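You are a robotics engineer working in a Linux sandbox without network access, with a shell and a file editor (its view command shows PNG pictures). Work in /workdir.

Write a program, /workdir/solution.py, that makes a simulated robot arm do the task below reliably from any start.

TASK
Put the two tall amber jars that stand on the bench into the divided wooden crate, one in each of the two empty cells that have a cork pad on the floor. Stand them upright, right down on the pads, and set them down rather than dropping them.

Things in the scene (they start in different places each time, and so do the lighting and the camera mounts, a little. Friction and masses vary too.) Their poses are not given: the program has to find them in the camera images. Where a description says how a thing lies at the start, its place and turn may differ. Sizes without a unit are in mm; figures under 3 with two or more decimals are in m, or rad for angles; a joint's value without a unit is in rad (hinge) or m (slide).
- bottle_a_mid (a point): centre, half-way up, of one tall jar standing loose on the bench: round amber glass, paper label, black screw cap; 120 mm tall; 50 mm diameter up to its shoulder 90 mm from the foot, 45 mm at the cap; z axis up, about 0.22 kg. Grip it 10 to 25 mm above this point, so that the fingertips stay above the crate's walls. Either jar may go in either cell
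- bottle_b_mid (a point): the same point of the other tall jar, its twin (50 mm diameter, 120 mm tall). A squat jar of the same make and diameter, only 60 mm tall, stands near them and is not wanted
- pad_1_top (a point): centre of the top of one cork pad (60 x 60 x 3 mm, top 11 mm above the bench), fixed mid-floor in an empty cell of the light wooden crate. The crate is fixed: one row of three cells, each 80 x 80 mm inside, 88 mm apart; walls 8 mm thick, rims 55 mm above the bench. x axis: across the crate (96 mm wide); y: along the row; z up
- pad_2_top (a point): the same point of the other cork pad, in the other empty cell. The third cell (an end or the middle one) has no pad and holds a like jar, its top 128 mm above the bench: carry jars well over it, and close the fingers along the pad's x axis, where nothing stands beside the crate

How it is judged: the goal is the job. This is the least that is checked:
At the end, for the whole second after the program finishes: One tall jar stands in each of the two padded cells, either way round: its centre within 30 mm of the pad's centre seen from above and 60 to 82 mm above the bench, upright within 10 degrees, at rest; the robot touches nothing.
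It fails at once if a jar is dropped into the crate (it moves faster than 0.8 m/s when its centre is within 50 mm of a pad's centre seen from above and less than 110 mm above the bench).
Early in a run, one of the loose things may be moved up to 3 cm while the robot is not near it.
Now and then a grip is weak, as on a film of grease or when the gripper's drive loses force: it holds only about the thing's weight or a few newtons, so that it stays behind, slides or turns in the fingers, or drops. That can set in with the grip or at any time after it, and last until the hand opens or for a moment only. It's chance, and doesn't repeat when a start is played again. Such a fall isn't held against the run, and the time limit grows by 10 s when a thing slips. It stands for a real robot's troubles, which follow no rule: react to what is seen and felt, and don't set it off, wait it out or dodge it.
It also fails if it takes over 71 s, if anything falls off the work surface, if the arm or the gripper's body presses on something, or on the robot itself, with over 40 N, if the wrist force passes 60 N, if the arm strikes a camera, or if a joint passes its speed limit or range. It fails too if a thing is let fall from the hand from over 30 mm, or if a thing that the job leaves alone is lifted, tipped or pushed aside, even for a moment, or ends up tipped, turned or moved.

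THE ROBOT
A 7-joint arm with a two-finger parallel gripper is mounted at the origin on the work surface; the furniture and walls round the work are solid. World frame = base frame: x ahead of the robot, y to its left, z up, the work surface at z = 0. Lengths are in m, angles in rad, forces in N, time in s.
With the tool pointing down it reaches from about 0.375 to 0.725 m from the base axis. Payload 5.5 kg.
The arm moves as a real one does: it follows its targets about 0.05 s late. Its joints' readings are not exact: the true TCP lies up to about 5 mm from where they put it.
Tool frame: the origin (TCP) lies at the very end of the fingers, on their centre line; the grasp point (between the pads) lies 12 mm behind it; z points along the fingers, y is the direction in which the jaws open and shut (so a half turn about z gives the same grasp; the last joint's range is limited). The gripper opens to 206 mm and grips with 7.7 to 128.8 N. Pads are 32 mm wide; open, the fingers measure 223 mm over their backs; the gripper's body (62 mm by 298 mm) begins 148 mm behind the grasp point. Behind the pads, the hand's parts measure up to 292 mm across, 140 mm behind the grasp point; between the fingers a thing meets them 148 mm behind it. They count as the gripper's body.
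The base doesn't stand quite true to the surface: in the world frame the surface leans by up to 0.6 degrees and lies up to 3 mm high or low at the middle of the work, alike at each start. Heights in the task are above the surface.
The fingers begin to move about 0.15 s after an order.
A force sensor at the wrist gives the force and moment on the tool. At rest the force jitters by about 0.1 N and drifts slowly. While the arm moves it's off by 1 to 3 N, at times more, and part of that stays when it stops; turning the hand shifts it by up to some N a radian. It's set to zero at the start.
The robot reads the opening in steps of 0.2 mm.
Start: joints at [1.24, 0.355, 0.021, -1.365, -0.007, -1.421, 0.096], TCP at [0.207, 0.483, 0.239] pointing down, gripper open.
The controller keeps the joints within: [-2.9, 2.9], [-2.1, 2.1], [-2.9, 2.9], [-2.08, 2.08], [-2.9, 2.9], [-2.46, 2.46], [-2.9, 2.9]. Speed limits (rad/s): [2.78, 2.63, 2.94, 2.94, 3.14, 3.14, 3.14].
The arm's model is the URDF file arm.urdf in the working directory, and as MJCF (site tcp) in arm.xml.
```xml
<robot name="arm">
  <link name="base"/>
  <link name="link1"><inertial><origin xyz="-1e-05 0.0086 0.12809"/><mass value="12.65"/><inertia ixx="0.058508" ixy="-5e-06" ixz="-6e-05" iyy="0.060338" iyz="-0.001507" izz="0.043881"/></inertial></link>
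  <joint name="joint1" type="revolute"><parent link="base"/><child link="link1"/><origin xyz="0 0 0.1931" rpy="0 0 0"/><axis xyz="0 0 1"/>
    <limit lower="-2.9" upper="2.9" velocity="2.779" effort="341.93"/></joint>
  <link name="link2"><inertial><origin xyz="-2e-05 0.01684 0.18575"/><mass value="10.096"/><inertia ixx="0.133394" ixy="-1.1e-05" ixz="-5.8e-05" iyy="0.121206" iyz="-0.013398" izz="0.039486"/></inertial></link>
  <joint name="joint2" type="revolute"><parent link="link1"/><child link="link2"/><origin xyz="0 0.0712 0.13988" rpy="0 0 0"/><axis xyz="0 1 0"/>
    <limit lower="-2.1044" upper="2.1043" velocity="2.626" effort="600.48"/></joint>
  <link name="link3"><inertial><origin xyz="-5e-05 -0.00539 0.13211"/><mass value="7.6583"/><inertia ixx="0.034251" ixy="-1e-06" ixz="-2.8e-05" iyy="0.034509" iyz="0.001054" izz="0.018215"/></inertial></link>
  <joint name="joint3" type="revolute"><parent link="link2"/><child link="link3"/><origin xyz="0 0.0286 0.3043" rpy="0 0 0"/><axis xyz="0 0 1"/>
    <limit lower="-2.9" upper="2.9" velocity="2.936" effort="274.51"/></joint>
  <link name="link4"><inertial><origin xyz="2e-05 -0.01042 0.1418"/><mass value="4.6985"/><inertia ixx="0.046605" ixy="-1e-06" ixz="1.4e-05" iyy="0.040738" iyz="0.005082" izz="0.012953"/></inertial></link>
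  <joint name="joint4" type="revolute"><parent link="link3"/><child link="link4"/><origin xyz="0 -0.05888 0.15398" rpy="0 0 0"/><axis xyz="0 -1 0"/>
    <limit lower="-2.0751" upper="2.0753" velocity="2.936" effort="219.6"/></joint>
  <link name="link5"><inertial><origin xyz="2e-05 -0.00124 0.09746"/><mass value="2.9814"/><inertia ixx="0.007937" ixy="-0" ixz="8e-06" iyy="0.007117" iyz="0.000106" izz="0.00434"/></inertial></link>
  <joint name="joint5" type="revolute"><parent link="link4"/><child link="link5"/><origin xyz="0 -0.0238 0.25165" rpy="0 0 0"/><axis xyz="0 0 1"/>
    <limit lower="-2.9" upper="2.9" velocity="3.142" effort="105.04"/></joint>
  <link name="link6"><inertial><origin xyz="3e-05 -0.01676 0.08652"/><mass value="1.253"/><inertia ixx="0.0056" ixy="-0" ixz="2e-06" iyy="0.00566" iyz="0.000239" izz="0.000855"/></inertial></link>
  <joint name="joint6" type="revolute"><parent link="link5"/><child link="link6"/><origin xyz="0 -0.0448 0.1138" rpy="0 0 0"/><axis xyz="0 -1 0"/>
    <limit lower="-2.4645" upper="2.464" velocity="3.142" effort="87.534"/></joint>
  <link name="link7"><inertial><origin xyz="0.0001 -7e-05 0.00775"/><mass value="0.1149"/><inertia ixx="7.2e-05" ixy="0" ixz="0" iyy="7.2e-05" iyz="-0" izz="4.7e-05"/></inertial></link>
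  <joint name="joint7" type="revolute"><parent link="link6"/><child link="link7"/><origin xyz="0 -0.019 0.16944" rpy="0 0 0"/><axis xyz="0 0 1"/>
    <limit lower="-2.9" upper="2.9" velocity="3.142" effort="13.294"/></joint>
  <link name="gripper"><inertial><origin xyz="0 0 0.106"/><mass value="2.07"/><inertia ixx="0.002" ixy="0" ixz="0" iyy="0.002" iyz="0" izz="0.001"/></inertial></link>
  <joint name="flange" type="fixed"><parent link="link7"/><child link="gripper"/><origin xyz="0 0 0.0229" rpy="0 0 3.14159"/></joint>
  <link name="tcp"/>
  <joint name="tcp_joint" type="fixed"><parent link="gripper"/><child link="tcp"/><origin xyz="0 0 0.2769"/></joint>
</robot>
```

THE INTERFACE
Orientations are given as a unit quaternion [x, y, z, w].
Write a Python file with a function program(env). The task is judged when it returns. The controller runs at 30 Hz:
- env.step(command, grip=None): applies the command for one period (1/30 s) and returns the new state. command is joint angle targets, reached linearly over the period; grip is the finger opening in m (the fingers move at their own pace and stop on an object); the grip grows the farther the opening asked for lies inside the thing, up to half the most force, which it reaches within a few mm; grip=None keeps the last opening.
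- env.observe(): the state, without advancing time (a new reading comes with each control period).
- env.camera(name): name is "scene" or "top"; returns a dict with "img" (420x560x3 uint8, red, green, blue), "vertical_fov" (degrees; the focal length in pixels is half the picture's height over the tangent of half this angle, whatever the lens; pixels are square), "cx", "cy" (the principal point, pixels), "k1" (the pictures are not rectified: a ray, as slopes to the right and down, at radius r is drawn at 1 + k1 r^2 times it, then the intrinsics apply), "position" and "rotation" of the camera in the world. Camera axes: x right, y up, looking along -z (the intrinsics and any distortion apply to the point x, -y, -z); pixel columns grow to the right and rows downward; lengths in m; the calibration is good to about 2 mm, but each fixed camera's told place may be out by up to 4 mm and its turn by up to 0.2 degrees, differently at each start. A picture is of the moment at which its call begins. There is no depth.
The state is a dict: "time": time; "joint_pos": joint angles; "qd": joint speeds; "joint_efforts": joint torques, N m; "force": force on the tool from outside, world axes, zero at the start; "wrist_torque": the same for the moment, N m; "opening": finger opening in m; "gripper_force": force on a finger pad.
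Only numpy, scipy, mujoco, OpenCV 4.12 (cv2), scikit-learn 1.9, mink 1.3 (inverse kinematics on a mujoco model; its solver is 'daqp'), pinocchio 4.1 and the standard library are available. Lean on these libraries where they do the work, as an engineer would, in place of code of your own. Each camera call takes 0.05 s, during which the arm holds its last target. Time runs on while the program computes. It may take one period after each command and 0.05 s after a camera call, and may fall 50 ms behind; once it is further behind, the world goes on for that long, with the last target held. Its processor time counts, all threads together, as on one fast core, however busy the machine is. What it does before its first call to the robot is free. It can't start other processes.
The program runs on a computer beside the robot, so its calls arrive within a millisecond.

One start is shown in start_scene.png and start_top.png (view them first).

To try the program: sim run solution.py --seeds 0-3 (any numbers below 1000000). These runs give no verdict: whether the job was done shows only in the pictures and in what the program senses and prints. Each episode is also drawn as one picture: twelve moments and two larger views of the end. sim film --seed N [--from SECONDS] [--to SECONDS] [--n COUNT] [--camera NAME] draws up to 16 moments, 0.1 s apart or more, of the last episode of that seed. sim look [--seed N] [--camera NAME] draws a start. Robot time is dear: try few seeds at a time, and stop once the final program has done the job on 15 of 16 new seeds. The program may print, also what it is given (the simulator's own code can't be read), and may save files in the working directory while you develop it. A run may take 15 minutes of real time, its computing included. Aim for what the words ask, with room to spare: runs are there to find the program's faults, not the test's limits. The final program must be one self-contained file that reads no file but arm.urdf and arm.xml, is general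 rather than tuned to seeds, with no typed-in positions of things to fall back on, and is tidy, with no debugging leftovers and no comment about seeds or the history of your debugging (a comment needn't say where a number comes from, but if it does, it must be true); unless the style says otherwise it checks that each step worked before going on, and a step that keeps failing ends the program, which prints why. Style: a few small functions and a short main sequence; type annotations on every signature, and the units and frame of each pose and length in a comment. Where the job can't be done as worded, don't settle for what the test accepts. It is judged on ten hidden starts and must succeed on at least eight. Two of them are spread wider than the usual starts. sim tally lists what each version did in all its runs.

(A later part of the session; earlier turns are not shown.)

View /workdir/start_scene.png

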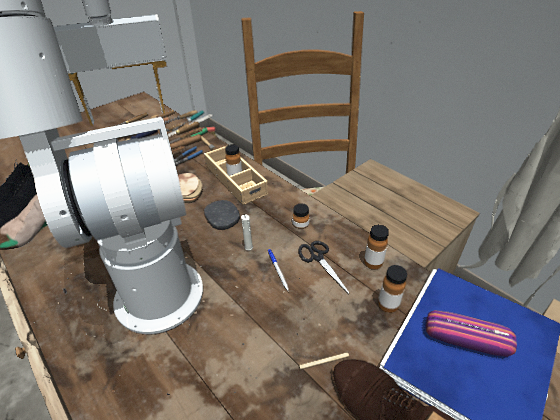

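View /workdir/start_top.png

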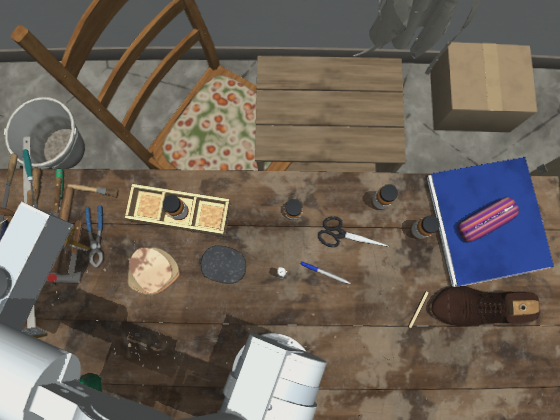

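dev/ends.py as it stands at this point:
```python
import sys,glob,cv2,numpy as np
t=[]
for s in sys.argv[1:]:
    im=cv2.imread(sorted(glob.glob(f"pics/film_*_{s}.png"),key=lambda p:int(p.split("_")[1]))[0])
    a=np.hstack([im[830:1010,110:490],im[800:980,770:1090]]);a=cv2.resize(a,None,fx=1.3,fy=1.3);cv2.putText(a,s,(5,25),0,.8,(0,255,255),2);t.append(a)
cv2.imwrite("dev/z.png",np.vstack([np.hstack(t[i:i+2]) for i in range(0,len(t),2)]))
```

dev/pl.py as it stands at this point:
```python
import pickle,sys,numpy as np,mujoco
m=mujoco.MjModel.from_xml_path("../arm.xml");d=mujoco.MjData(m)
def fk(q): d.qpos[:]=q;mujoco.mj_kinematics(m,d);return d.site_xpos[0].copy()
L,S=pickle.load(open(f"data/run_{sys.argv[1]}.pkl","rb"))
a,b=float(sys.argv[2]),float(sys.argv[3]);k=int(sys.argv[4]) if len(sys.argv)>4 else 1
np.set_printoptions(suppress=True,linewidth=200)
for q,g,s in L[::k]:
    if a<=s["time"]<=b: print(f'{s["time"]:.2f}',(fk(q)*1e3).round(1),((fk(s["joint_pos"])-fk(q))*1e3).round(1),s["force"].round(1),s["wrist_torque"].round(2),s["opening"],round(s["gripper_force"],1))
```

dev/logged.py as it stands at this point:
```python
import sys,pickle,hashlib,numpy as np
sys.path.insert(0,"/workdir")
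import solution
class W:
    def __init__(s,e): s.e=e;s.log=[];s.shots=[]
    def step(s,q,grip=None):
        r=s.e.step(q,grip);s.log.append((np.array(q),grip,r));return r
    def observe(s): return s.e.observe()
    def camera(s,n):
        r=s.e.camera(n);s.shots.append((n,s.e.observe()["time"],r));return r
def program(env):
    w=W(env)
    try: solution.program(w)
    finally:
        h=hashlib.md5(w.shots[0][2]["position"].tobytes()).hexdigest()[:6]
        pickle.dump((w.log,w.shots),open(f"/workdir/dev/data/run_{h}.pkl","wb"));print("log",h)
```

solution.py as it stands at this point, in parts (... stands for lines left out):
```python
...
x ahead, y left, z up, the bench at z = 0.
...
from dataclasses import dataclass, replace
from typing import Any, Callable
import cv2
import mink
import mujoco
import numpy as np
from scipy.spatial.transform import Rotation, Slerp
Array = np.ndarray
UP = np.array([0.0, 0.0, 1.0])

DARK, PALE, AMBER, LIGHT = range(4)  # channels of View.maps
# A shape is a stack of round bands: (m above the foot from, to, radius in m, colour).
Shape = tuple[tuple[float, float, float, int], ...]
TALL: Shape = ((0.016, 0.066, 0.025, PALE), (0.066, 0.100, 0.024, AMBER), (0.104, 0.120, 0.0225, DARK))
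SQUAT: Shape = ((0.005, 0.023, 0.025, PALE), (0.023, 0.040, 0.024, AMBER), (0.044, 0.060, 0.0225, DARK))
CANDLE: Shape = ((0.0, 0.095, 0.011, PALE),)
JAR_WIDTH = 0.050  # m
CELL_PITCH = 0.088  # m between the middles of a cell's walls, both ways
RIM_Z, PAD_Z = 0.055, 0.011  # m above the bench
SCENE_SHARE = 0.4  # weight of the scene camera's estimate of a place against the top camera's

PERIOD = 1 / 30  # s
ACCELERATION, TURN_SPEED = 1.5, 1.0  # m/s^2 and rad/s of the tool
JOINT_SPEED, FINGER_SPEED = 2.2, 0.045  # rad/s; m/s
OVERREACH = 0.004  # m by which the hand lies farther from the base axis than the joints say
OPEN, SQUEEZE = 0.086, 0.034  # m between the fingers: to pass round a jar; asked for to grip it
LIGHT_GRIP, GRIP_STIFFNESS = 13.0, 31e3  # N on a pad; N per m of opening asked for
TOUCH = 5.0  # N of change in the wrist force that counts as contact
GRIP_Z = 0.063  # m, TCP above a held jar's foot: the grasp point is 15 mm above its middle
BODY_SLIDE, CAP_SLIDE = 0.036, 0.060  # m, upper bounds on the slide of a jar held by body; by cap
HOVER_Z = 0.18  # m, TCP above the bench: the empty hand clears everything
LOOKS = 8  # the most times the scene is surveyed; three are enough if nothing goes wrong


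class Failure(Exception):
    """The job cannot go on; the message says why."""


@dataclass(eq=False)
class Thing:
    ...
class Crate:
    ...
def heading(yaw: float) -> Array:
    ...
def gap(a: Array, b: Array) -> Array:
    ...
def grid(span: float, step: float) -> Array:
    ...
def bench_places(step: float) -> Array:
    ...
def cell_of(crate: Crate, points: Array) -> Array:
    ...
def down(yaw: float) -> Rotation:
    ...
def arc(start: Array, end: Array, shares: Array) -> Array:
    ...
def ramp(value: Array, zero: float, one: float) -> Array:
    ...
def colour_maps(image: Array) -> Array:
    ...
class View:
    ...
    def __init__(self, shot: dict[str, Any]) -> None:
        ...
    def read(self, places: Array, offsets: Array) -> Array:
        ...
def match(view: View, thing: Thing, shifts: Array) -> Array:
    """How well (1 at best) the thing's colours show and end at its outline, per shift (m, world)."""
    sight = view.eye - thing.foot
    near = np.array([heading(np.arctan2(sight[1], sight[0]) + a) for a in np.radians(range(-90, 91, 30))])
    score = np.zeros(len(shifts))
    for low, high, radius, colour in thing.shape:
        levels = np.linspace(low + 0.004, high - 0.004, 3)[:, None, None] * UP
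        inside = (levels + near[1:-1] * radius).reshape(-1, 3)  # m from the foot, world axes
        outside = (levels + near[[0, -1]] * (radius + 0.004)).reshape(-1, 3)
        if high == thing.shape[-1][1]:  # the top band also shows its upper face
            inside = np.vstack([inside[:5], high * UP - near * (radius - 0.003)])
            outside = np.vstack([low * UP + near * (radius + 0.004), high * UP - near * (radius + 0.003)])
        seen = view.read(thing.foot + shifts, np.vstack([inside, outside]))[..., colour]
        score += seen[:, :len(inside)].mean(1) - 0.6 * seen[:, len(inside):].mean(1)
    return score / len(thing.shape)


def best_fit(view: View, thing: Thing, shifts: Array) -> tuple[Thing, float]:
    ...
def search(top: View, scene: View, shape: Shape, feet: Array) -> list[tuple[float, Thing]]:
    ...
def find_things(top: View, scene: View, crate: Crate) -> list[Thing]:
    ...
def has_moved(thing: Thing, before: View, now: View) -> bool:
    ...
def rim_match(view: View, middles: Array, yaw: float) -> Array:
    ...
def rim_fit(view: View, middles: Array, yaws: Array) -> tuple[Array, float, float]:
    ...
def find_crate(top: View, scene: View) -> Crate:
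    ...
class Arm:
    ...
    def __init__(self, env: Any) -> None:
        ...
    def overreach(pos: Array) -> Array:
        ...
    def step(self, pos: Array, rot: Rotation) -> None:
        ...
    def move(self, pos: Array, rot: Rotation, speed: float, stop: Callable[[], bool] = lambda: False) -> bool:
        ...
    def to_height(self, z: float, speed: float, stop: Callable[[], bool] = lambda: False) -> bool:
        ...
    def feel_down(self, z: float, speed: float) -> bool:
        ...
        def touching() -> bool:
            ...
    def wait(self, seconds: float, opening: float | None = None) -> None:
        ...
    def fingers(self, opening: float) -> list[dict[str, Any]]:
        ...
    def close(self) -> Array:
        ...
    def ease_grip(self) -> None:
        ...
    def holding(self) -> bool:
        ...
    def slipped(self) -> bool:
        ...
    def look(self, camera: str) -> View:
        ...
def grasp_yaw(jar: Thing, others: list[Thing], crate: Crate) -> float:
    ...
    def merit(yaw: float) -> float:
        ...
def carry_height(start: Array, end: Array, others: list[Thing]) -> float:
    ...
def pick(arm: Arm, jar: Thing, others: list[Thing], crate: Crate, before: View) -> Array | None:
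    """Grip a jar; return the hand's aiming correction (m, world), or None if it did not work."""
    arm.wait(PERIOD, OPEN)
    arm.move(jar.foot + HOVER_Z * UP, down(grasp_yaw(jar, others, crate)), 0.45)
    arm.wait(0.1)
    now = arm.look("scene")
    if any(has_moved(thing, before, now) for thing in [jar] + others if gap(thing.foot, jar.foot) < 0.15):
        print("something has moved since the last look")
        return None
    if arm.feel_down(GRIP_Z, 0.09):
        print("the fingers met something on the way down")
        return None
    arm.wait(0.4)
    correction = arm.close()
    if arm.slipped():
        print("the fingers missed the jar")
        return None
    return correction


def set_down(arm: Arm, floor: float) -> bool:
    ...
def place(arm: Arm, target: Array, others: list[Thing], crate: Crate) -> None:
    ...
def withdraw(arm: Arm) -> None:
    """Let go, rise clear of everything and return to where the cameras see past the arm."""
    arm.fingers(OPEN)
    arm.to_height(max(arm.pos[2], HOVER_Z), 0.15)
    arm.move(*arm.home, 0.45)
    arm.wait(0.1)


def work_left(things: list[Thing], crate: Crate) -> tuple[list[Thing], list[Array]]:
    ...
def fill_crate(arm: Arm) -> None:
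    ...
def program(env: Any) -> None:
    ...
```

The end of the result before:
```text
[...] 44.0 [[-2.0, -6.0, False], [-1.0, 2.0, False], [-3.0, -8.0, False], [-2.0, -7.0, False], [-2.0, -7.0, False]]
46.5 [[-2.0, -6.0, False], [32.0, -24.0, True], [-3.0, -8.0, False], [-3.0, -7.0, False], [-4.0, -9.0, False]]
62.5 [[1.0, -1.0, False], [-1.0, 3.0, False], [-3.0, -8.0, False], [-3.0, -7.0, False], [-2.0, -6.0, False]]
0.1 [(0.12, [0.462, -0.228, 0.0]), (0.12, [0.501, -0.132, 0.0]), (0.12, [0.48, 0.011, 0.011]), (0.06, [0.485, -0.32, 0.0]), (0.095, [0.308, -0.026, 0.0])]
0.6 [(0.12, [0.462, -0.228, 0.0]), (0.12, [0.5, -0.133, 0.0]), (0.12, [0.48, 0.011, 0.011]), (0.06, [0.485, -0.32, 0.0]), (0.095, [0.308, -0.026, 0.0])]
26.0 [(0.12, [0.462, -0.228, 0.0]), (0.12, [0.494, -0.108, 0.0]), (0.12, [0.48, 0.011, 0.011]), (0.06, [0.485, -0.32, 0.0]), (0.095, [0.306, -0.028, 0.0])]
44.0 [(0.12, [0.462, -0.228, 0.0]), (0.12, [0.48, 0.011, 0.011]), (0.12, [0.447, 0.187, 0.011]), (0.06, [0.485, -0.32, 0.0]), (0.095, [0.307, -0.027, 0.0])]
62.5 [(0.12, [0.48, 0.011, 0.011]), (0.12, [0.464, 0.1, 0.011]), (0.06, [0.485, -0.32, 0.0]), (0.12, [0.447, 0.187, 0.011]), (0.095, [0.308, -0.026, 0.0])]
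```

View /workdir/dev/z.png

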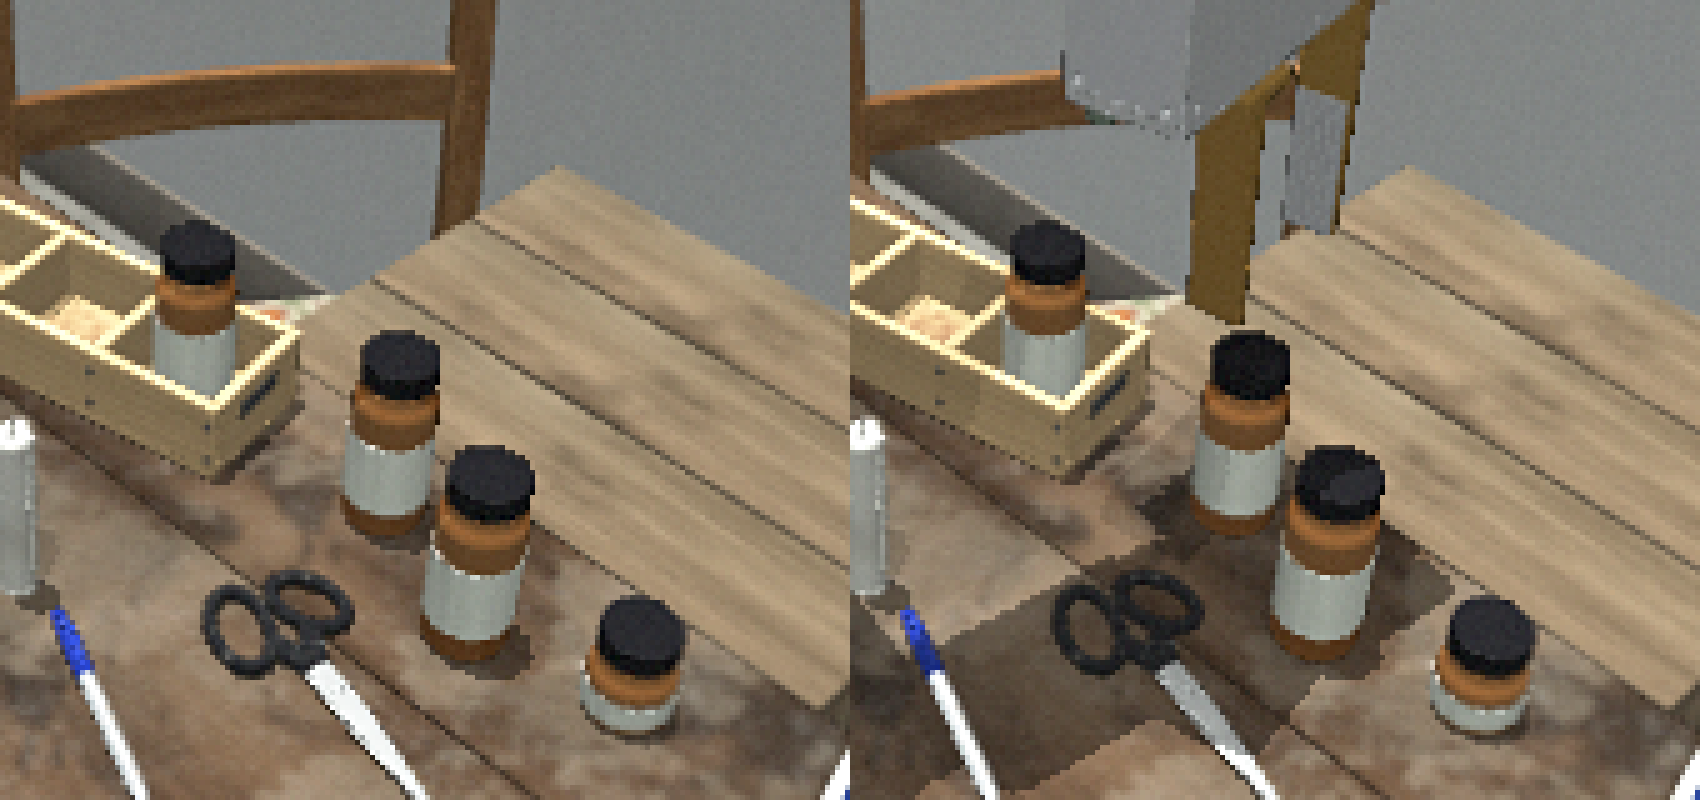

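```bash
cd /workdir/dev; python3 pl.py 128750 2.7 6.8 3; python3 pl.py 128750 11.6 12.6 2; cd ..; sim film --seed 103 --from 2.6 --to 4.8 --n 4 --camera scene
```

```text
2.79 [ 496.5 -131.5  180. ] [ 0.6 -3.1  2.3] [-0.5 -1.   0.1] [-0.12  0.04 -0.01] 0.08600000000000001 0.0
2.89 [ 496.5 -131.5  180. ] [ 0.3 -2.3  1.6] [-0.1 -0.4 -0. ] [ 0.    0.   -0.01] 0.08600000000000001 0.0
3.04 [ 496.5 -131.5  180. ] [-0.2 -1.1  0.7] [-0.2  0.1 -0.1] [0.   0.01 0.  ] 0.08600000000000001 0.0
3.14 [ 496.5 -131.5  179.7] [-0.  -0.5  0.7] [-0.   0.2 -0. ] [0.02 0.02 0.01] 0.08600000000000001 0.0
3.24 [ 496.5 -131.5  176. ] [0.9 0.  3.1] [-0.   0.3  1.3] [0.03 0.02 0.  ] 0.08600000000000001 0.0
3.34 [ 496.5 -131.5  168. ] [ 1.9 -0.   5.5] [ 0.5 -0.4  0.7] [ 0.   -0.04  0.01] 0.08600000000000001 0.0
3.44 [ 496.5 -131.5  159. ] [0.3 0.3 4.2] [0.1 0.2 0.4] [ 0. -0. -0.] 0.08600000000000001 0.0
3.54 [ 496.5 -131.5  150. ] [-1.5  0.7  2.7] [-0.4  0.3  0.4] [0.02 0.04 0.  ] 0.08600000000000001 0.0
3.64 [ 496.5 -131.5  141. ] [-1.   0.6  2.8] [-0.1  0.1  0.5] [ 0.01 -0.01  0.  ] 0.08600000000000001 0.0
3.74 [ 496.5 -131.5  132. ] [-0.   0.5  3.5] [ 0.3  0.1 -0.1] [ 0.   -0.02 -0.  ] 0.08600000000000001 0.0
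3.84 [ 496.5 -131.5  123. ] [0.2 0.4 3.8] [0.1 0.2 0. ] [ 0.02 -0.01 -0.  ] 0.08600000000000001 0.0
3.94 [ 496.5 -131.5  114. ] [0.1 0.4 3.7] [ 0.4 -0.4  0.8] [ 0.02 -0.1   0.  ] 0.08600000000000001 0.1
4.04 [ 496.5 -131.5  105. ] [0.1 0.5 3.7] [-0.1 -0.1 -0.5] [ 0.02 -0.11  0.  ] 0.08600000000000001 0.2
4.14 [ 496.5 -131.5   96. ] [0.2 0.5 3.7] [ 0.9 -0.5  1.1] [ 0.03 -0.12 -0.01] 0.08600000000000001 0.2
4.24 [ 496.5 -131.5   87. ] [0.2 0.4 3.7] [1.4 0.4 3.5] [ 0.15 -0.46 -0.01] 0.08600000000000001 1.3
4.34 [ 496.5 -131.5   78. ] [0.2 0.5 3.8] [ 0.2 -0.4  0.6] [ 0.03 -0.13  0.  ] 0.08600000000000001 0.2
4.44 [ 496.5 -131.5   69.3] [0.1 0.5 3.4] [ 0.6 -0.2  0.6] [ 0.03 -0.15 -0.  ] 0.08600000000000001 0.2
4.54 [ 496.5 -131.5   64. ] [-0.7  0.6  0.8] [ 0.4 -0.1 -0.9] [ 0.03 -0.16 -0.01] 0.08600000000000001 0.2
4.64 [ 496.5 -131.5   63. ] [-1.7  0.8 -1.7] [ 0.   0.3 -0.7] [ 0.04 -0.09 -0.01] 0.08600000000000001 0.2
4.74 [ 496.5 -131.5   63. ] [-1.6  0.8 -1.7] [-0.   0.1  0. ] [ 0.02 -0.02  0.  ] 0.08600000000000001 0.1
4.84 [ 496.5 -131.5   63. ] [-1.6  0.8 -1.7] [0.2 0.1 0.2] [ 0.02 -0.04  0.  ] 0.08600000000000001 0.0
4.94 [ 496.5 -131.5   63. ] [-1.6  0.8 -1.7] [0.1 0.2 0.1] [ 0.03 -0.04  0.  ] 0.08600000000000001 0.0
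5.04 [ 496.5 -131.5   63. ] [-1.6  0.8 -1.8] [ 0.1 -0.   0.1] [ 0.02 -0.03 -0.  ] 0.08600000000000001 0.0
5.14 [ 496.5 -131.5   63. ] [-1.6  0.8 -1.7] [0.  0.1 0.1] [ 0.01 -0.03 -0.  ] 0.08600000000000001 0.0
5.24 [ 496.5 -131.5   63. ] [-1.5  0.8 -1.7] [ 0.3  0.5 -0.4] [ 0.07 -0.09 -0.01] 0.08560000000000001 0.1
5.34 [ 496.5 -131.5   63. ] [-0.8  0.4 -1.1] [-0.   0.1  0.5] [ 0.01 -0.02 -0.  ] 0.082 0.0
5.44 [ 496.5 -131.5   63. ] [-0.2  0.  -0.4] [0.2 0.2 0.3] [ 0.01 -0.03  0.01] 0.0776 0.0
5.54 [ 496.5 -131.5   63. ] [-0.  -0.  -0.1] [0.  0.2 0.1] [ 0.02 -0.02  0.  ] 0.0732 0.0
5.64 [ 496.5 -131.5   63. ] [ 0.  -0.1 -0.1] [ 0.1 -0.   0.1] [ 0.02 -0.03 -0.  ] 0.0688 0.0
5.74 [ 496.5 -131.5   63. ] [-0.  -0.1 -0.1] [0.1 0.1 0. ] [ 0.01 -0.05  0.01] 0.0644 0.1
5.84 [ 496.5 -131.5   63. ] [ 0.  -0.  -0.1] [0.3 0.2 0.1] [ 0.02 -0.06 -0.  ] 0.059800000000000006 0.1
5.94 [ 496.5 -131.5   63. ] [ 0.  -0.  -0.1] [0.4 0.2 0.3] [ 0.02 -0.08  0.  ] 0.055400000000000005 0.1
6.04 [ 496.5 -131.5   63. ] [ 0.  -0.1 -0.1] [ 0.5 -0.   0.2] [ 0.   -0.07 -0.01] 0.051000000000000004 0.1
6.14 [ 496.5 -131.5   63. ] [ 0.  -0.1 -0.1] [-0.6 -0.1  1.3] [-0.03  0.26  0.01] 0.0482 64.2
6.24 [ 496.5 -131.5   63. ] [-0.  -0.1 -0.1] [-0.6 -0.1  1.3] [-0.02  0.25  0.01] 0.0482 64.2
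6.34 [ 496.5 -131.5   63. ] [-0.  -0.  -0.1] [-0.6 -0.   1.2] [-0.03  0.25  0.01] 0.0482 64.2
6.44 [ 496.5 -131.5   63. ] [ 0.  -0.1 -0.1] [-0.6 -0.1  1.2] [-0.02  0.24  0.01] 0.0482 64.2
6.54 [ 496.5 -131.5   63. ] [ 0.  -0.1 -0.1] [-0.7 -0.   1.2] [-0.03  0.25  0.01] 0.0482 64.2
6.64 [ 496.5 -131.5   64.6] [ 0.2 -0.1 -1.5] [-0.3  0.1 -2.3] [-0.    0.05  0.01] 0.0482 64.1
6.74 [ 496.5 -131.5   73.3] [ 0.5 -0.2 -6.7] [ 0.6 -0.8 -3.3] [-0.04 -0.11  0.  ] 0.0482 64.1
11.61 [450.  185.8 147.4] [3.4 2.6 4.1] [ 0.3  0.9 -1.1] [ 0.02 -0.08  0.  ] 0.0488 18.9
11.68 [450.  185.8 144.7] [3.1 2.5 3.7] [ 0.4  0.1 -1.9] [ 0.   -0.07  0.  ] 0.0488 18.9
11.74 [450.  185.8 142.1] [1.6 1.6 2.6] [-0.4  0.2 -1.7] [-0.04  0.   -0.  ] 0.0488 18.9
11.81 [450.  185.8 139.4] [0.2 0.9 1.7] [-0.3 -0.2 -2. ] [-0.06  0.04  0.01] 0.0488 18.9
11.88 [450.  185.8 136.7] [-0.4  0.6  1.3] [ 0.  -0.2 -2.2] [-0.04  0.04  0.01] 0.0488 18.9
11.94 [450.  185.8 134.1] [-0.3  0.5  1.4] [-0.2  0.  -1.8] [-0.04  0.02 -0.  ] 0.0488 18.9
12.01 [450.  185.8 131.4] [0.1 0.5 1.6] [ 0.1  0.1 -1.7] [-0.03 -0.01  0.  ] 0.0488 18.9
12.07 [450.  185.8 128.8] [0.3 0.5 1.8] [ 0.3 -0.2 -1.7] [-0.01 -0.01  0.  ] 0.0488 18.9
12.14 [450.  185.8 126.1] [0.3 0.5 1.8] [ 0.4  0.2 -1.5] [-0.04 -0.    0.  ] 0.0488 18.9
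12.21 [450.  185.8 123.5] [0.1 0.4 1.7] [-0.   0.3 -1.3] [-0.02 -0.    0.01] 0.0488 18.9
12.28 [450.  185.8 120.8] [-0.   0.3  1.6] [ 0.2  0.5 -1.6] [-0.04  0.    0.  ] 0.0488 18.9
12.34 [450.  185.8 118.2] [-0.1  0.3  1.6] [-0.2 -0.1 -1.6] [-0.03  0.    0.  ] 0.0488 18.9
12.41 [450.  185.8 115.5] [0.1 0.2 1.8] [ 0.6 -4.2 20.1] [-0.97 -0.06  0.01] 0.0488 19.1
12.47 [450.  185.8 115.5] [ 0.7 -1.1  0.2] [ 1.2 -7.9 26.1] [-1.89 -0.09  0.03] 0.0488 19.3
12.54 [450.  185.8 115.5] [ 0.8 -1.7  0.1] [ 1.1 -4.3 17.6] [-0.89 -0.22 -0.01] 0.0488 19.1
picture: /workdir/pics/part_1_103.png
```

```bash
cd /workdir; sim film --seed 103 --from 2.7 --to 4.2 --n 16 --camera scene; python3 - <<'E'
import cv2,numpy as np
im=cv2.imread("pics/part_2_103.png");print(im.shape)
t=[cv2.resize(np.vstack([im[r*225:r*225+14,c*300:c*300+75],im[r*225+80:r*225+155,c*300+135:c*300+210]]),None,fx=4,fy=4,interpolation=cv2.INTER_CUBIC) for r in range(4) for c in range(4)]
cv2.imwrite("dev/z.png",np.vstack([np.hstack(t[i:i+4]) for i in range(0,16,4)]))
E
```

View /workdir/dev/z.png

```text
picture: /workdir/pics/part_2_103.png
(900, 1200, 3)
```

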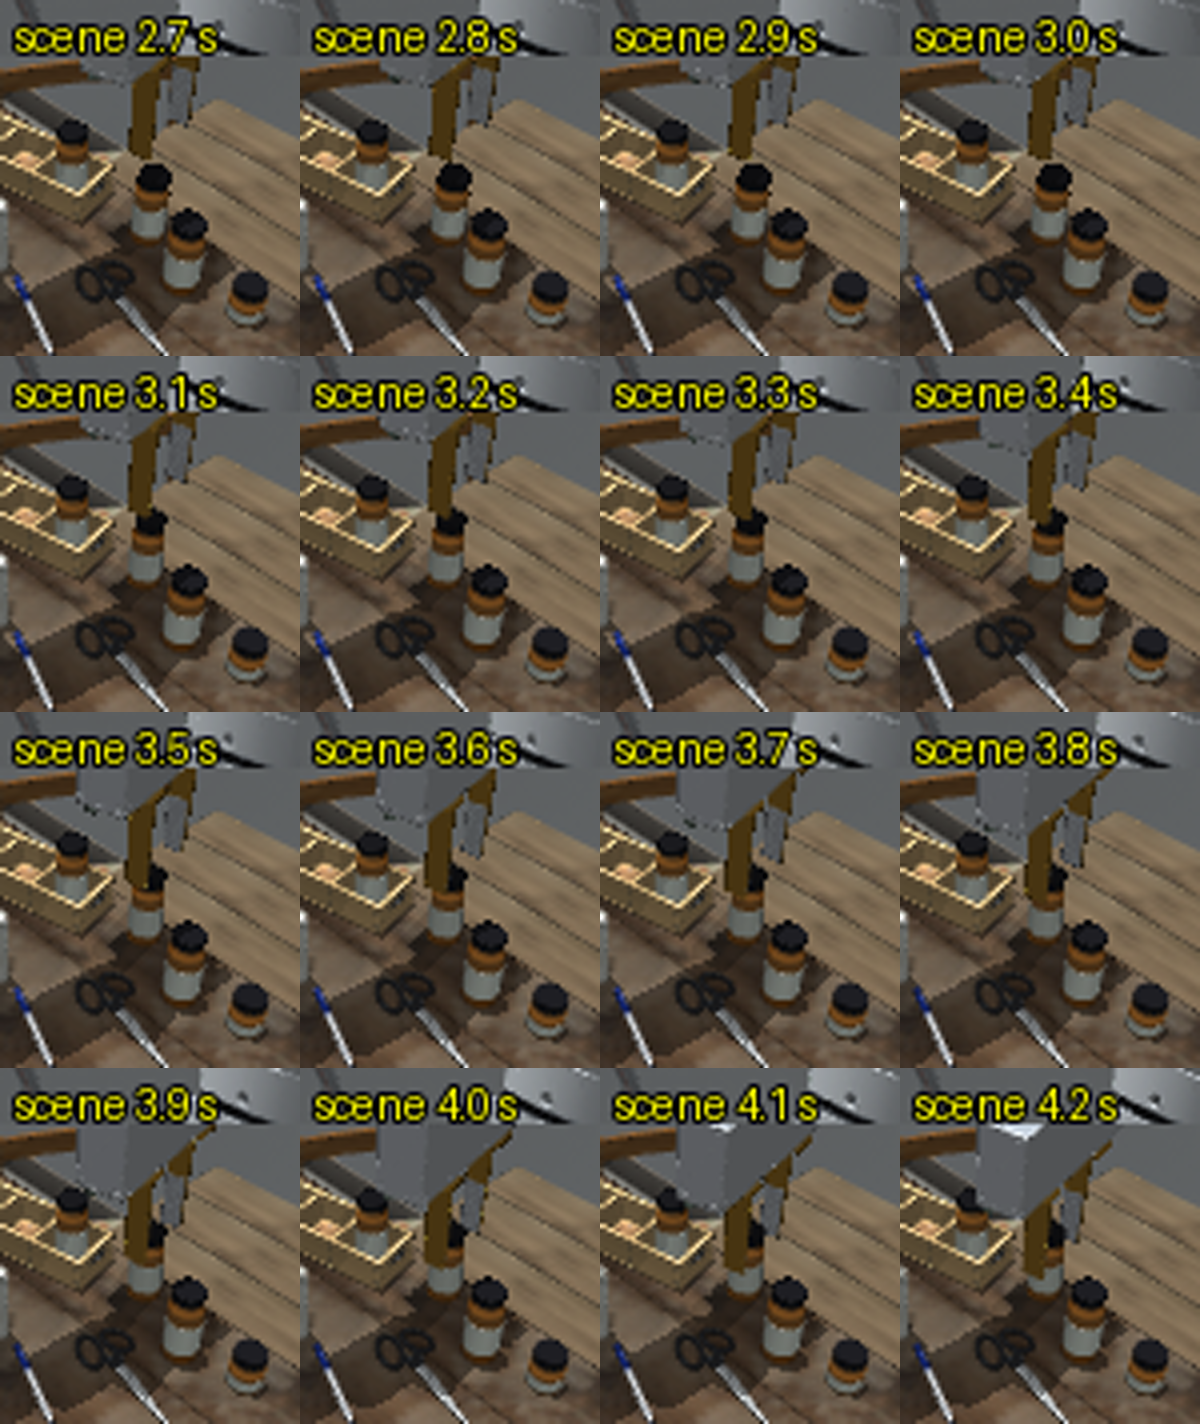

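```bash
cd /workdir; python3 - <<'E'
s=open("solution.py").read()
s=s.replace('''CANDLE: Shape =''','''BASE: Shape = ((0.0, 0.016, 0.025, AMBER), (0.016, 0.050, 0.025, PALE))  # a tall jar's lower part
CANDLE: Shape =''')
s=s.replace("        if high == thing.shape[-1][1]:  # the top band also shows its upper face","        if high == thing.shape[-1][1] and thing.shape != BASE:  # the thing's upper face shows too")
s=s.replace("HOVER_Z = 0.18  # m, TCP above the bench: the empty hand clears everything\n","HOVER_Z = 0.18  # m, TCP above the bench: the empty hand clears everything\nCHECK_Z = 0.132  # m, TCP above the bench: the fingertips are just over a loose jar's cap\n")
s=s.replace('''    arm.wait(0.1)
    now = arm.look("scene")
    if any(has_moved(thing, before, now) for thing in [jar] + others if gap(thing.foot, jar.foot) < 0.15):
''','''    arm.to_height(CHECK_Z, 0.1)
    now = arm.look("scene")
    watched = [jar, Thing(BASE, jar.foot)] + [thing for thing in others if gap(thing.foot, jar.foot) < 0.15]
    if any(has_moved(thing, before, now) for thing in watched):
''')
s=s.replace("arm.feel_down(GRIP_Z, 0.09)","arm.feel_down(GRIP_Z, 0.06)")
open("solution.py","w").write(s)
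E
sim run dev/logged.py --seeds 103 | tee dev/o.txt;  sim run dev/logged.py --seeds 1 | tee -a dev/o.txt; cd dev; cat > t8.py <<'E'
import pickle,sys
sys.path.insert(0,"/workdir")
from solution import *
m=mujoco.MjModel.from_xml_path("../arm.xml");d=mujoco.MjData(m)
def fk(q): d.qpos[:]=q;mujoco.mj_kinematics(m,d);return d.site_xpos[0].copy()
for h in sys.argv[1:]:
    L,S=pickle.load(open(f"data/run_{h}.pkl","rb"))
    V=[View(s[2]) for s in S];c=find_crate(V[0],V[1])
    for i in range(4,len(S)):
        if S[i][0]=="scene" and S[i-1][0]=="scene":
            p=fk(min(L,key=lambda l:abs(l[2]["time"]-S[i][1]))[0]);T=find_things(V[i-2],V[i-1],c);j=min(T,key=lambda t:gap(t.foot,p))
            def f(now): return int(has_moved(j,V[i-1],now))+2*int(has_moved(Thing(BASE,j.foot),V[i-1],now))
            print(h,round(S[i][1],1),"as is",f(V[i]))
            for r in (.004,.007,.010,.015,.025):
                o=[]
                for a in range(0,360,45):
                    v=View(S[i][2]);v.eye=v.eye+r*heading(np.radians(a));o.append(f(v))
                print("   ",r,o)
E
python3 t8.py $(awk '/log /{print $2}' o.txt)
```

```text
seed 103: ran (45.49 s, 0.31 s of it while the program computed)
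  peaks (forces smoothed over 0.04 s; joint_speed as a share of its limit): {'wrist_N': 19.06, 'joint_speed': 0.5}
  printed:
    jars off their cells' centres (mm): [2]
    something has moved since the last look
    jars off their cells' centres (mm): [2]
    jars off their cells' centres (mm): [2, 3]
    jars off their cells' centres (mm): [2, 2, 3]
    done: a tall jar stands in every cell
    log 128750
seed 103 drawn, picture: /workdir/pics/film_35_103.png
1 run
seed 1: ran (38.4 s, 0.23 s of it while the program computed)
  peaks (forces smoothed over 0.04 s; joint_speed as a share of its limit): {'wrist_N': 14.17, 'joint_speed': 0.4}
  printed:
    jars off their cells' centres (mm): [0]
    jars off their cells' centres (mm): [0, 4]
    jars off their cells' centres (mm): [0, 3, 4]
    done: a tall jar stands in every cell
    log 0764fe
seed 1 drawn, picture: /workdir/pics/film_36_1.png
1 run
128750 3.5 as is 3
    0.004 [3, 3, 3, 3, 3, 3, 3, 3]
    0.007 [3, 3, 3, 3, 3, 3, 3, 3]
    0.01 [3, 3, 3, 3, 3, 3, 3, 3]
    0.015 [3, 3, 3, 3, 3, 3, 3, 3]
    0.025 [3, 3, 3, 3, 3, 3, 3, 3]
128750 9.6 as is 0
    0.004 [2, 2, 3, 3, 2, 2, 2, 3]
    0.007 [3, 3, 3, 3, 3, 3, 3, 3]
    0.01 [3, 3, 3, 3, 3, 3, 3, 3]
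    0.015 [3, 3, 3, 3, 3, 3, 3, 3]
    0.025 [3, 3, 3, 3, 3, 3, 3, 3]
128750 28.3 as is 0
    0.004 [2, 2, 3, 3, 3, 2, 2, 2]
    0.007 [3, 3, 3, 3, 3, 2, 3, 3]
    0.01 [3, 3, 3, 3, 3, 3, 3, 3]
    0.015 [3, 3, 3, 3, 3, 3, 3, 3]
    0.025 [3, 3, 3, 3, 3, 3, 3, 3]
0764fe 3.1 as is 0
    0.004 [3, 2, 3, 3, 3, 2, 3, 3]
    0.007 [3, 3, 3, 3, 3, 3, 3, 3]
    0.01 [3, 3, 3, 3, 3, 3, 3, 3]
    0.015 [3, 3, 3, 3, 3, 3, 3, 3]
    0.025 [3, 3, 3, 3, 3, 3, 3, 3]
0764fe 20.7 as is 0
    0.004 [3, 2, 3, 3, 3, 3, 3, 3]
    0.007 [3, 3, 3, 3, 3, 3, 3, 3]
    0.01 [3, 3, 3, 3, 3, 3, 3, 3]
    0.015 [3, 3, 3, 3, 3, 3, 3, 3]
    0.025 [3, 3, 3, 3, 3, 3, 3, 3]
```

```bash
cd /workdir; sim run solution.py --seeds 200-207 | grep -v drawn; python3 dev/ends.py $(seq 200 207)
```

View /workdir/dev/z.png

```text
seed 200: ran (38.68 s, 0.47 s of it while the program computed)
  peaks (forces smoothed over 0.04 s; joint_speed as a share of its limit): {'wrist_N': 14.94, 'joint_speed': 0.56}
  printed:
    jars off their cells' centres (mm): [2]
    jars off their cells' centres (mm): [2, 0]
    jars off their cells' centres (mm): [4, 2, 0]
    done: a tall jar stands in every cell
seed 201: ran (43.38 s, 0.42 s of it while the program computed)
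  peaks (forces smoothed over 0.04 s; joint_speed as a share of its limit): {'wrist_N': 16.07, 'joint_speed': 0.37}
  printed:
    jars off their cells' centres (mm): [1]
    something has moved since the last look
    jars off their cells' centres (mm): [1]
    jars off their cells' centres (mm): [1, 2]
    jars off their cells' centres (mm): [1, 2, 2]
    done: a tall jar stands in every cell
seed 202: ran (44.39 s, 0.47 s of it while the program computed)
  peaks (forces smoothed over 0.04 s; joint_speed as a share of its limit): {'wrist_N': 14.8, 'joint_speed': 0.48}
  printed:
    jars off their cells' centres (mm): [2]
    something has moved since the last look
    jars off their cells' centres (mm): [2]
    jars off their cells' centres (mm): [1, 1]
    jars off their cells' centres (mm): [2, 2, 1]
    done: a tall jar stands in every cell
seed 203: ran (42.89 s, 0.41 s of it while the program computed)
  peaks (forces smoothed over 0.04 s; joint_speed as a share of its limit): {'wrist_N': 19.4, 'joint_speed': 0.43}
  printed:
    jars off their cells' centres (mm): [2]
    something has moved since the last look
    jars off their cells' centres (mm): [3]
    jars off their cells' centres (mm): [1, 3]
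    jars off their cells' centres (mm): [3, 1, 3]
    done: a tall jar stands in every cell
seed 204: ran (39.0 s, 0.3 s of it while the program computed)
  peaks (forces smoothed over 0.04 s; joint_speed as a share of its limit): {'wrist_N': 13.43, 'joint_speed': 0.46}
  printed:
    jars off their cells' centres (mm): [2]
    jars off their cells' centres (mm): [2, 3]
    jars off their cells' centres (mm): [2, 5, 3]
    done: a tall jar stands in every cell
seed 205: ran (39.51 s, 0.31 s of it while the program computed)
  peaks (forces smoothed over 0.04 s; joint_speed as a share of its limit): {'wrist_N': 14.96, 'joint_speed': 0.48}
  printed:
    jars off their cells' centres (mm): [5]
    jars off their cells' centres (mm): [4, 2]
    jars off their cells' centres (mm): [5, 5, 2]
    done: a tall jar stands in every cell
seed 206: ran (47.11 s, 0.53 s of it while the program computed)
  peaks (forces smoothed over 0.04 s; joint_speed as a share of its limit): {'wrist_N': 17.85, 'joint_speed': 0.55}
  printed:
    jars off their cells' centres (mm): [1]
    something has moved since the last look
    jars off their cells' centres (mm): [1]
    jars off their cells' centres (mm): [1, 3]
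    jars off their cells' centres (mm): [1, 3, 4]
    done: a tall jar stands in every cell
seed 207: ran (40.03 s, 0.23 s of it while the program computed)
  peaks (forces smoothed over 0.04 s; joint_speed as a share of its limit): {'wrist_N': 12.52, 'joint_speed': 0.55}
  printed:
    jars off their cells' centres (mm): [1]
    jars off their cells' centres (mm): [1, 2]
    jars off their cells' centres (mm): [1, 6, 2]
    done: a tall jar stands in every cell
8 run
```

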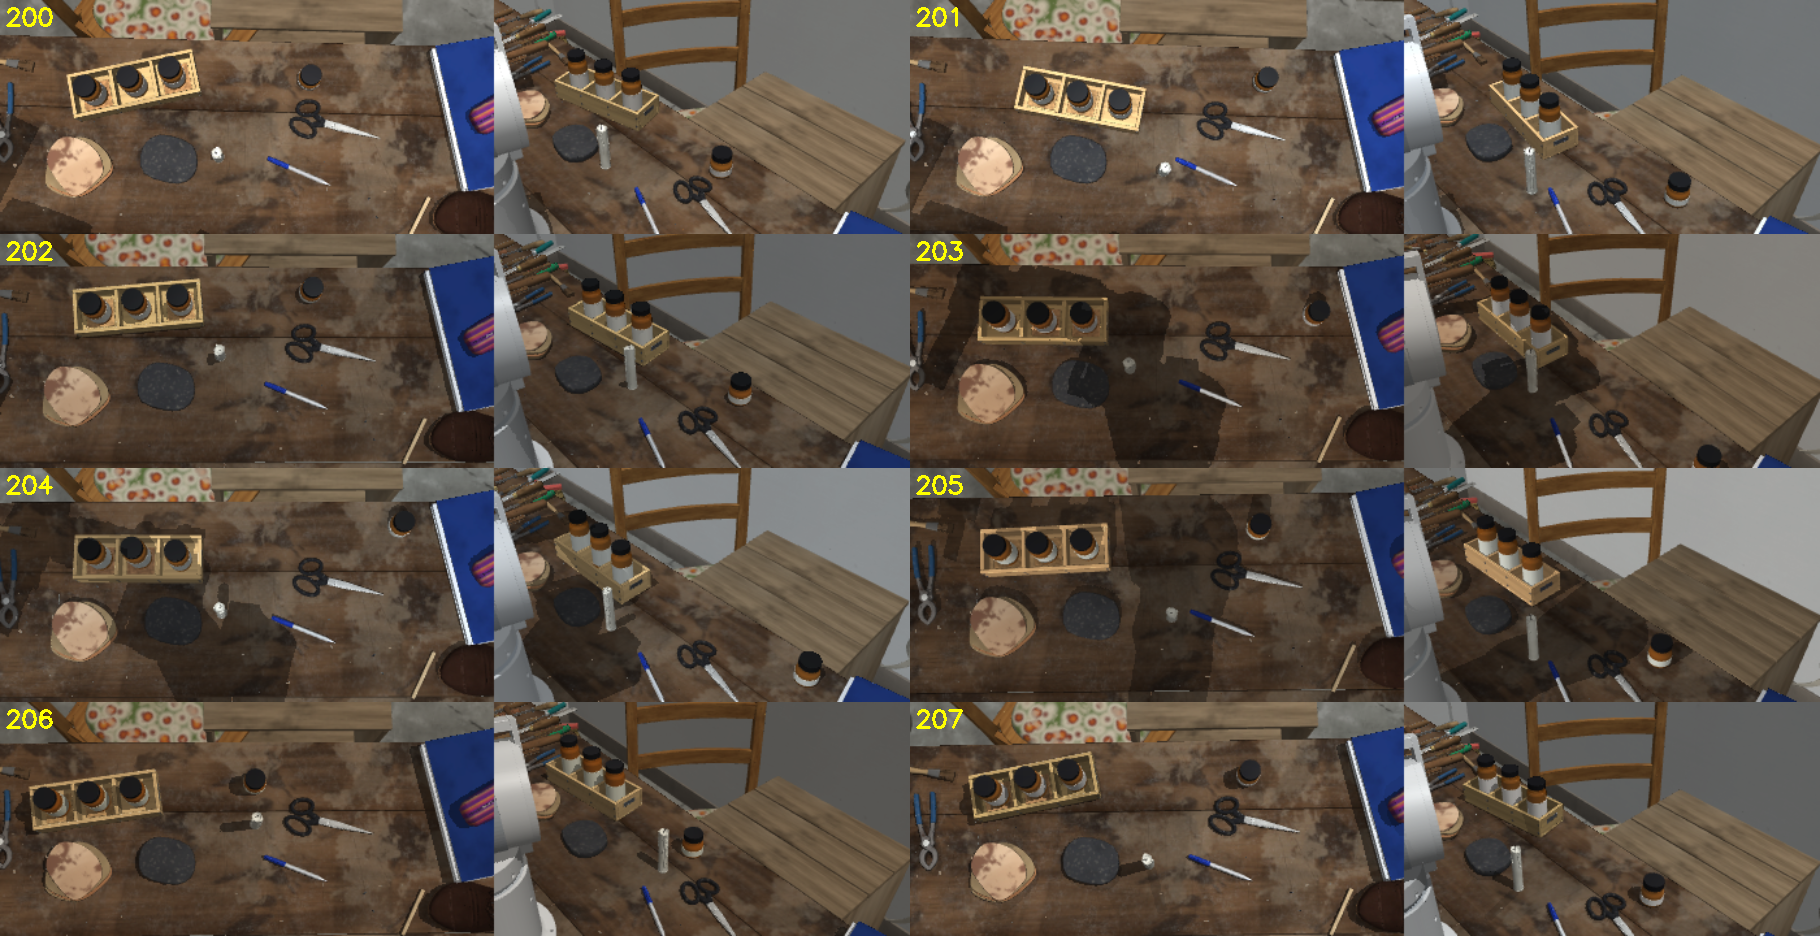

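```bash
cd /workdir; sim run solution.py --seeds 208-215 | grep -v drawn; python3 dev/ends.py $(seq 208 215); sim tally
```

View /workdir/dev/z.png

```text
seed 208: ran (36.55 s, 0.38 s of it while the program computed)
  peaks (forces smoothed over 0.04 s; joint_speed as a share of its limit): {'wrist_N': 17.21, 'joint_speed': 0.45}
  printed:
    jars off their cells' centres (mm): [1]
    jars off their cells' centres (mm): [1, 1]
    jars off their cells' centres (mm): [4, 1, 1]
    done: a tall jar stands in every cell
seed 209: ran (45.84 s, 0.36 s of it while the program computed)
  peaks (forces smoothed over 0.04 s; joint_speed as a share of its limit): {'wrist_N': 14.96, 'joint_speed': 0.43}
  printed:
    jars off their cells' centres (mm): [4]
    something has moved since the last look
    jars off their cells' centres (mm): [3]
    jars off their cells' centres (mm): [3, 3]
    jars off their cells' centres (mm): [3, 3, 3]
    done: a tall jar stands in every cell
seed 210: ran (45.68 s, 0.46 s of it while the program computed)
  peaks (forces smoothed over 0.04 s; joint_speed as a share of its limit): {'wrist_N': 16.86, 'joint_speed': 0.37}
  printed:
    jars off their cells' centres (mm): [1]
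    something has moved since the last look
    jars off their cells' centres (mm): [1]
    jars off their cells' centres (mm): [3, 1]
    jars off their cells' centres (mm): [3, 3, 2]
    done: a tall jar stands in every cell
seed 211: ran (47.98 s, 0.57 s of it while the program computed)
  peaks (forces smoothed over 0.04 s; joint_speed as a share of its limit): {'wrist_N': 14.55, 'joint_speed': 0.48}
  printed:
    jars off their cells' centres (mm): [0]
    something has moved since the last look
    jars off their cells' centres (mm): [1]
    jars off their cells' centres (mm): [1, 3]
    jars off their cells' centres (mm): [1, 4, 3]
    done: a tall jar stands in every cell
seed 212: ran (39.21 s, 0.24 s of it while the program computed)
  peaks (forces smoothed over 0.04 s; joint_speed as a share of its limit): {'wrist_N': 14.76, 'joint_speed': 0.43}
  printed:
    jars off their cells' centres (mm): [2]
    jars off their cells' centres (mm): [3, 4]
    jars off their cells' centres (mm): [5, 2, 4]
    done: a tall jar stands in every cell
seed 213: ran (37.42 s, 0.38 s of it while the program computed)
  peaks (forces smoothed over 0.04 s; joint_speed as a share of its limit): {'wrist_N': 14.9, 'joint_speed': 0.42}
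  printed:
    jars off their cells' centres (mm): [1]
    jars off their cells' centres (mm): [1, 1]
    jars off their cells' centres (mm): [3, 1, 1]
    done: a tall jar stands in every cell
seed 214: ran (47.54 s, 0.36 s of it while the program computed)
  peaks (forces smoothed over 0.04 s; joint_speed as a share of its limit): {'wrist_N': 14.1, 'joint_speed': 0.56}
  printed:
    jars off their cells' centres (mm): [2]
    something has moved since the last look
    jars off their cells' centres (mm): [2]
    jars off their cells' centres (mm): [1, 3]
    jars off their cells' centres (mm): [1, 4, 4]
    done: a tall jar stands in every cell
seed 215: ran (42.75 s, 0.23 s of it while the program computed)
  peaks (forces smoothed over 0.04 s; joint_speed as a share of its limit): {'wrist_N': 15.78, 'joint_speed': 0.37}
  printed:
    jars off their cells' centres (mm): [1]
    something has moved since the last look
    jars off their cells' centres (mm): [1]
    jars off their cells' centres (mm): [2, 1]
    jars off their cells' centres (mm): [4, 2, 1]
    done: a tall jar stands in every cell
8 run
version 1, dev/capture.py: 12 runs, on seeds 0-11; peak wrist force 0 N, highest fall 0 mm, largest shift of a thing to be left alone 0 mm
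version 2, dev/logged.py: 11 runs, on seeds 0-7,103; peak wrist force 36 N, highest fall 0 mm, largest shift of a thing to be left alone 0 mm
version 3, dev/exp.py: 1 runs, on seeds 2; peak wrist force 55 N, highest fall 0 mm, largest shift of a thing to be left alone 0 mm
version 4, dev/fa.py: 1 runs, on seeds 5; peak wrist force 35 N, highest fall 5 mm, largest shift of a thing to be left alone 0 mm
version 5, dev/fb.py: 1 runs, on seeds 10; peak wrist force 26 N, highest fall 0 mm, largest shift of a thing to be left alone 0 mm
version 6, dev/fc.py: 2 runs, on seeds 9,11; peak wrist force 4 N, highest fall 247 mm, largest shift of a thing to be left alone 13 mm
version 7, solution.py: 8 runs, on seeds 100-107; peak wrist force 23 N, highest fall 0 mm, largest shift of a thing to be left alone 0 mm
version 8, solution.py as it stands: 16 runs, on seeds 200-215; peak wrist force 19 N, highest fall 0 mm, largest shift of a thing to be left alone 0 mm
```

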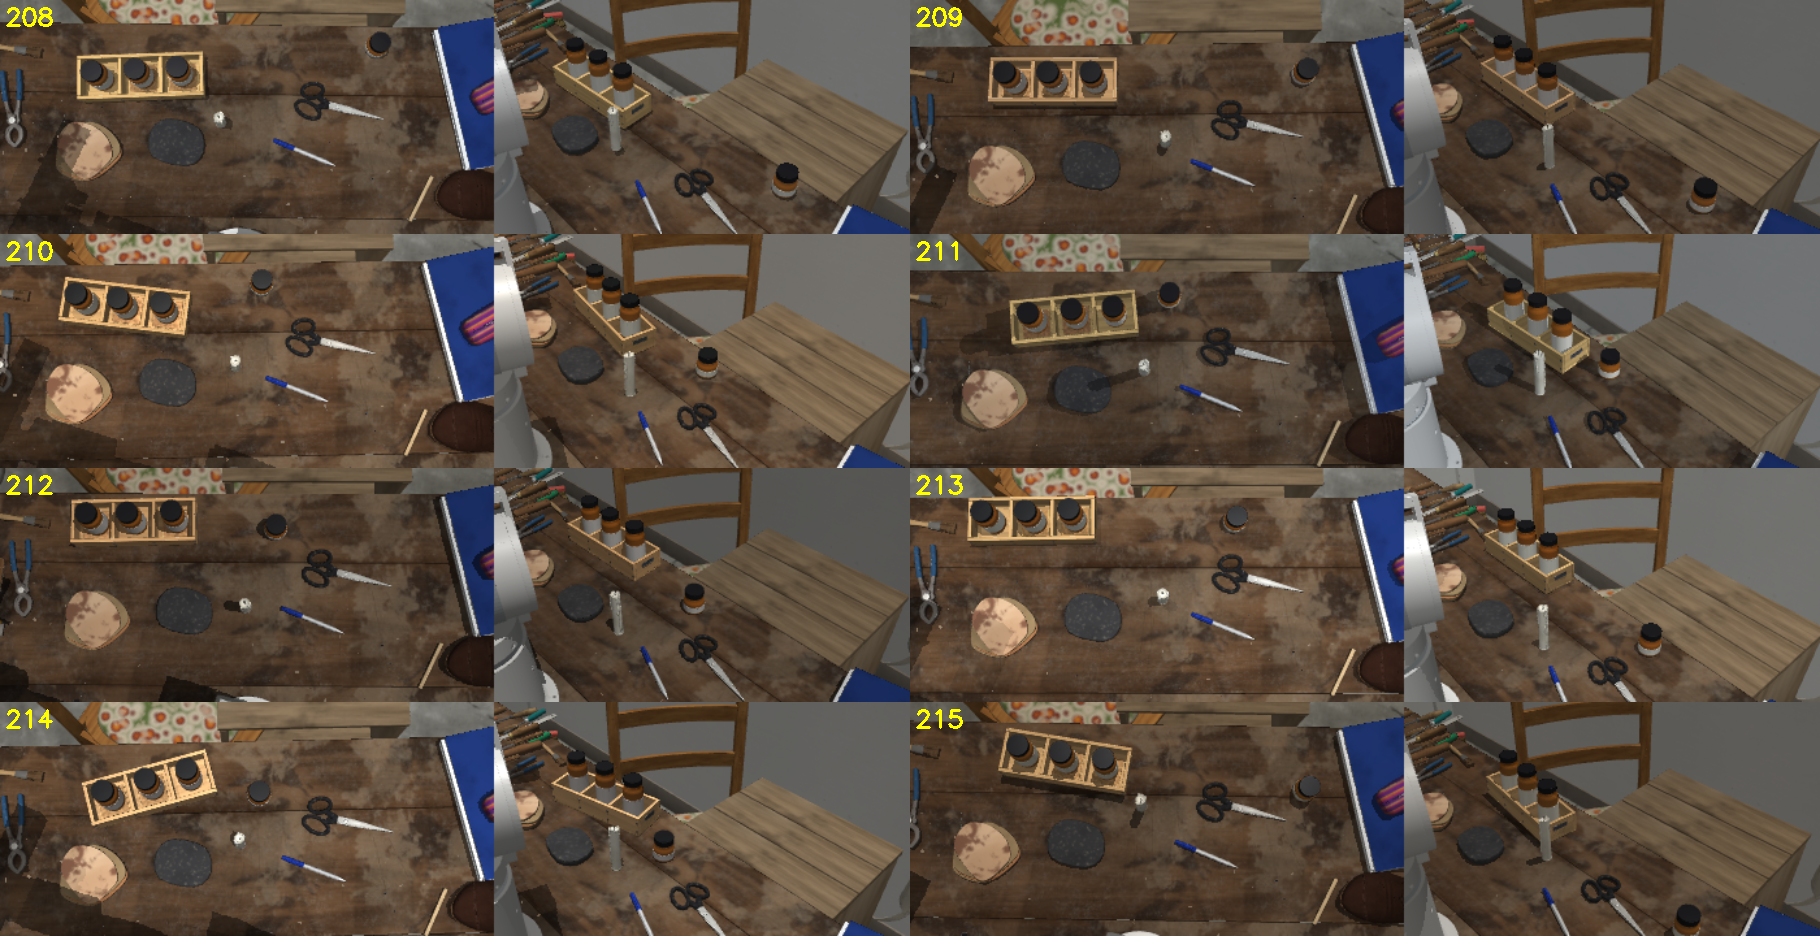

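```bash
cd /workdir; grep -n -i -E "seed|debug|open\(|pickle|print\(|from_xml" solution.py; wc -l solution.py; python3 - <<'E'
import ast
for n in ast.walk(ast.parse(open("solution.py").read())):
    if isinstance(n,ast.FunctionDef) and (n.returns is None or any(a.annotation is None and a.arg!="self" for a in n.args.args)): print("unannotated",n.name)
E
```

```text
252:        model = mujoco.MjModel.from_xml_path("arm.xml")
391:        print("something has moved since the last look")
394:        print("the fingers met something on the way down")
399:        print("the fingers missed the jar")
412:            print("the floor was not felt")
423:            print("the jar slid in the fingers on the way" if arm.holding() else "the jar fell on the way")
426:        print("the jar stopped short of the pad: taking it back")
431:        print("the jar slipped as it was lifted")
450:    print("jars off their cells' centres (mm):", [round(1000 * offsets[cell]) for cell in sorted(offsets)])
467:            print("a tall jar is not seen standing: it may have fallen over")
484:        print("done: a tall jar stands in every cell")
486:        print(f"stopped: {reason}")
486 solution.py
```

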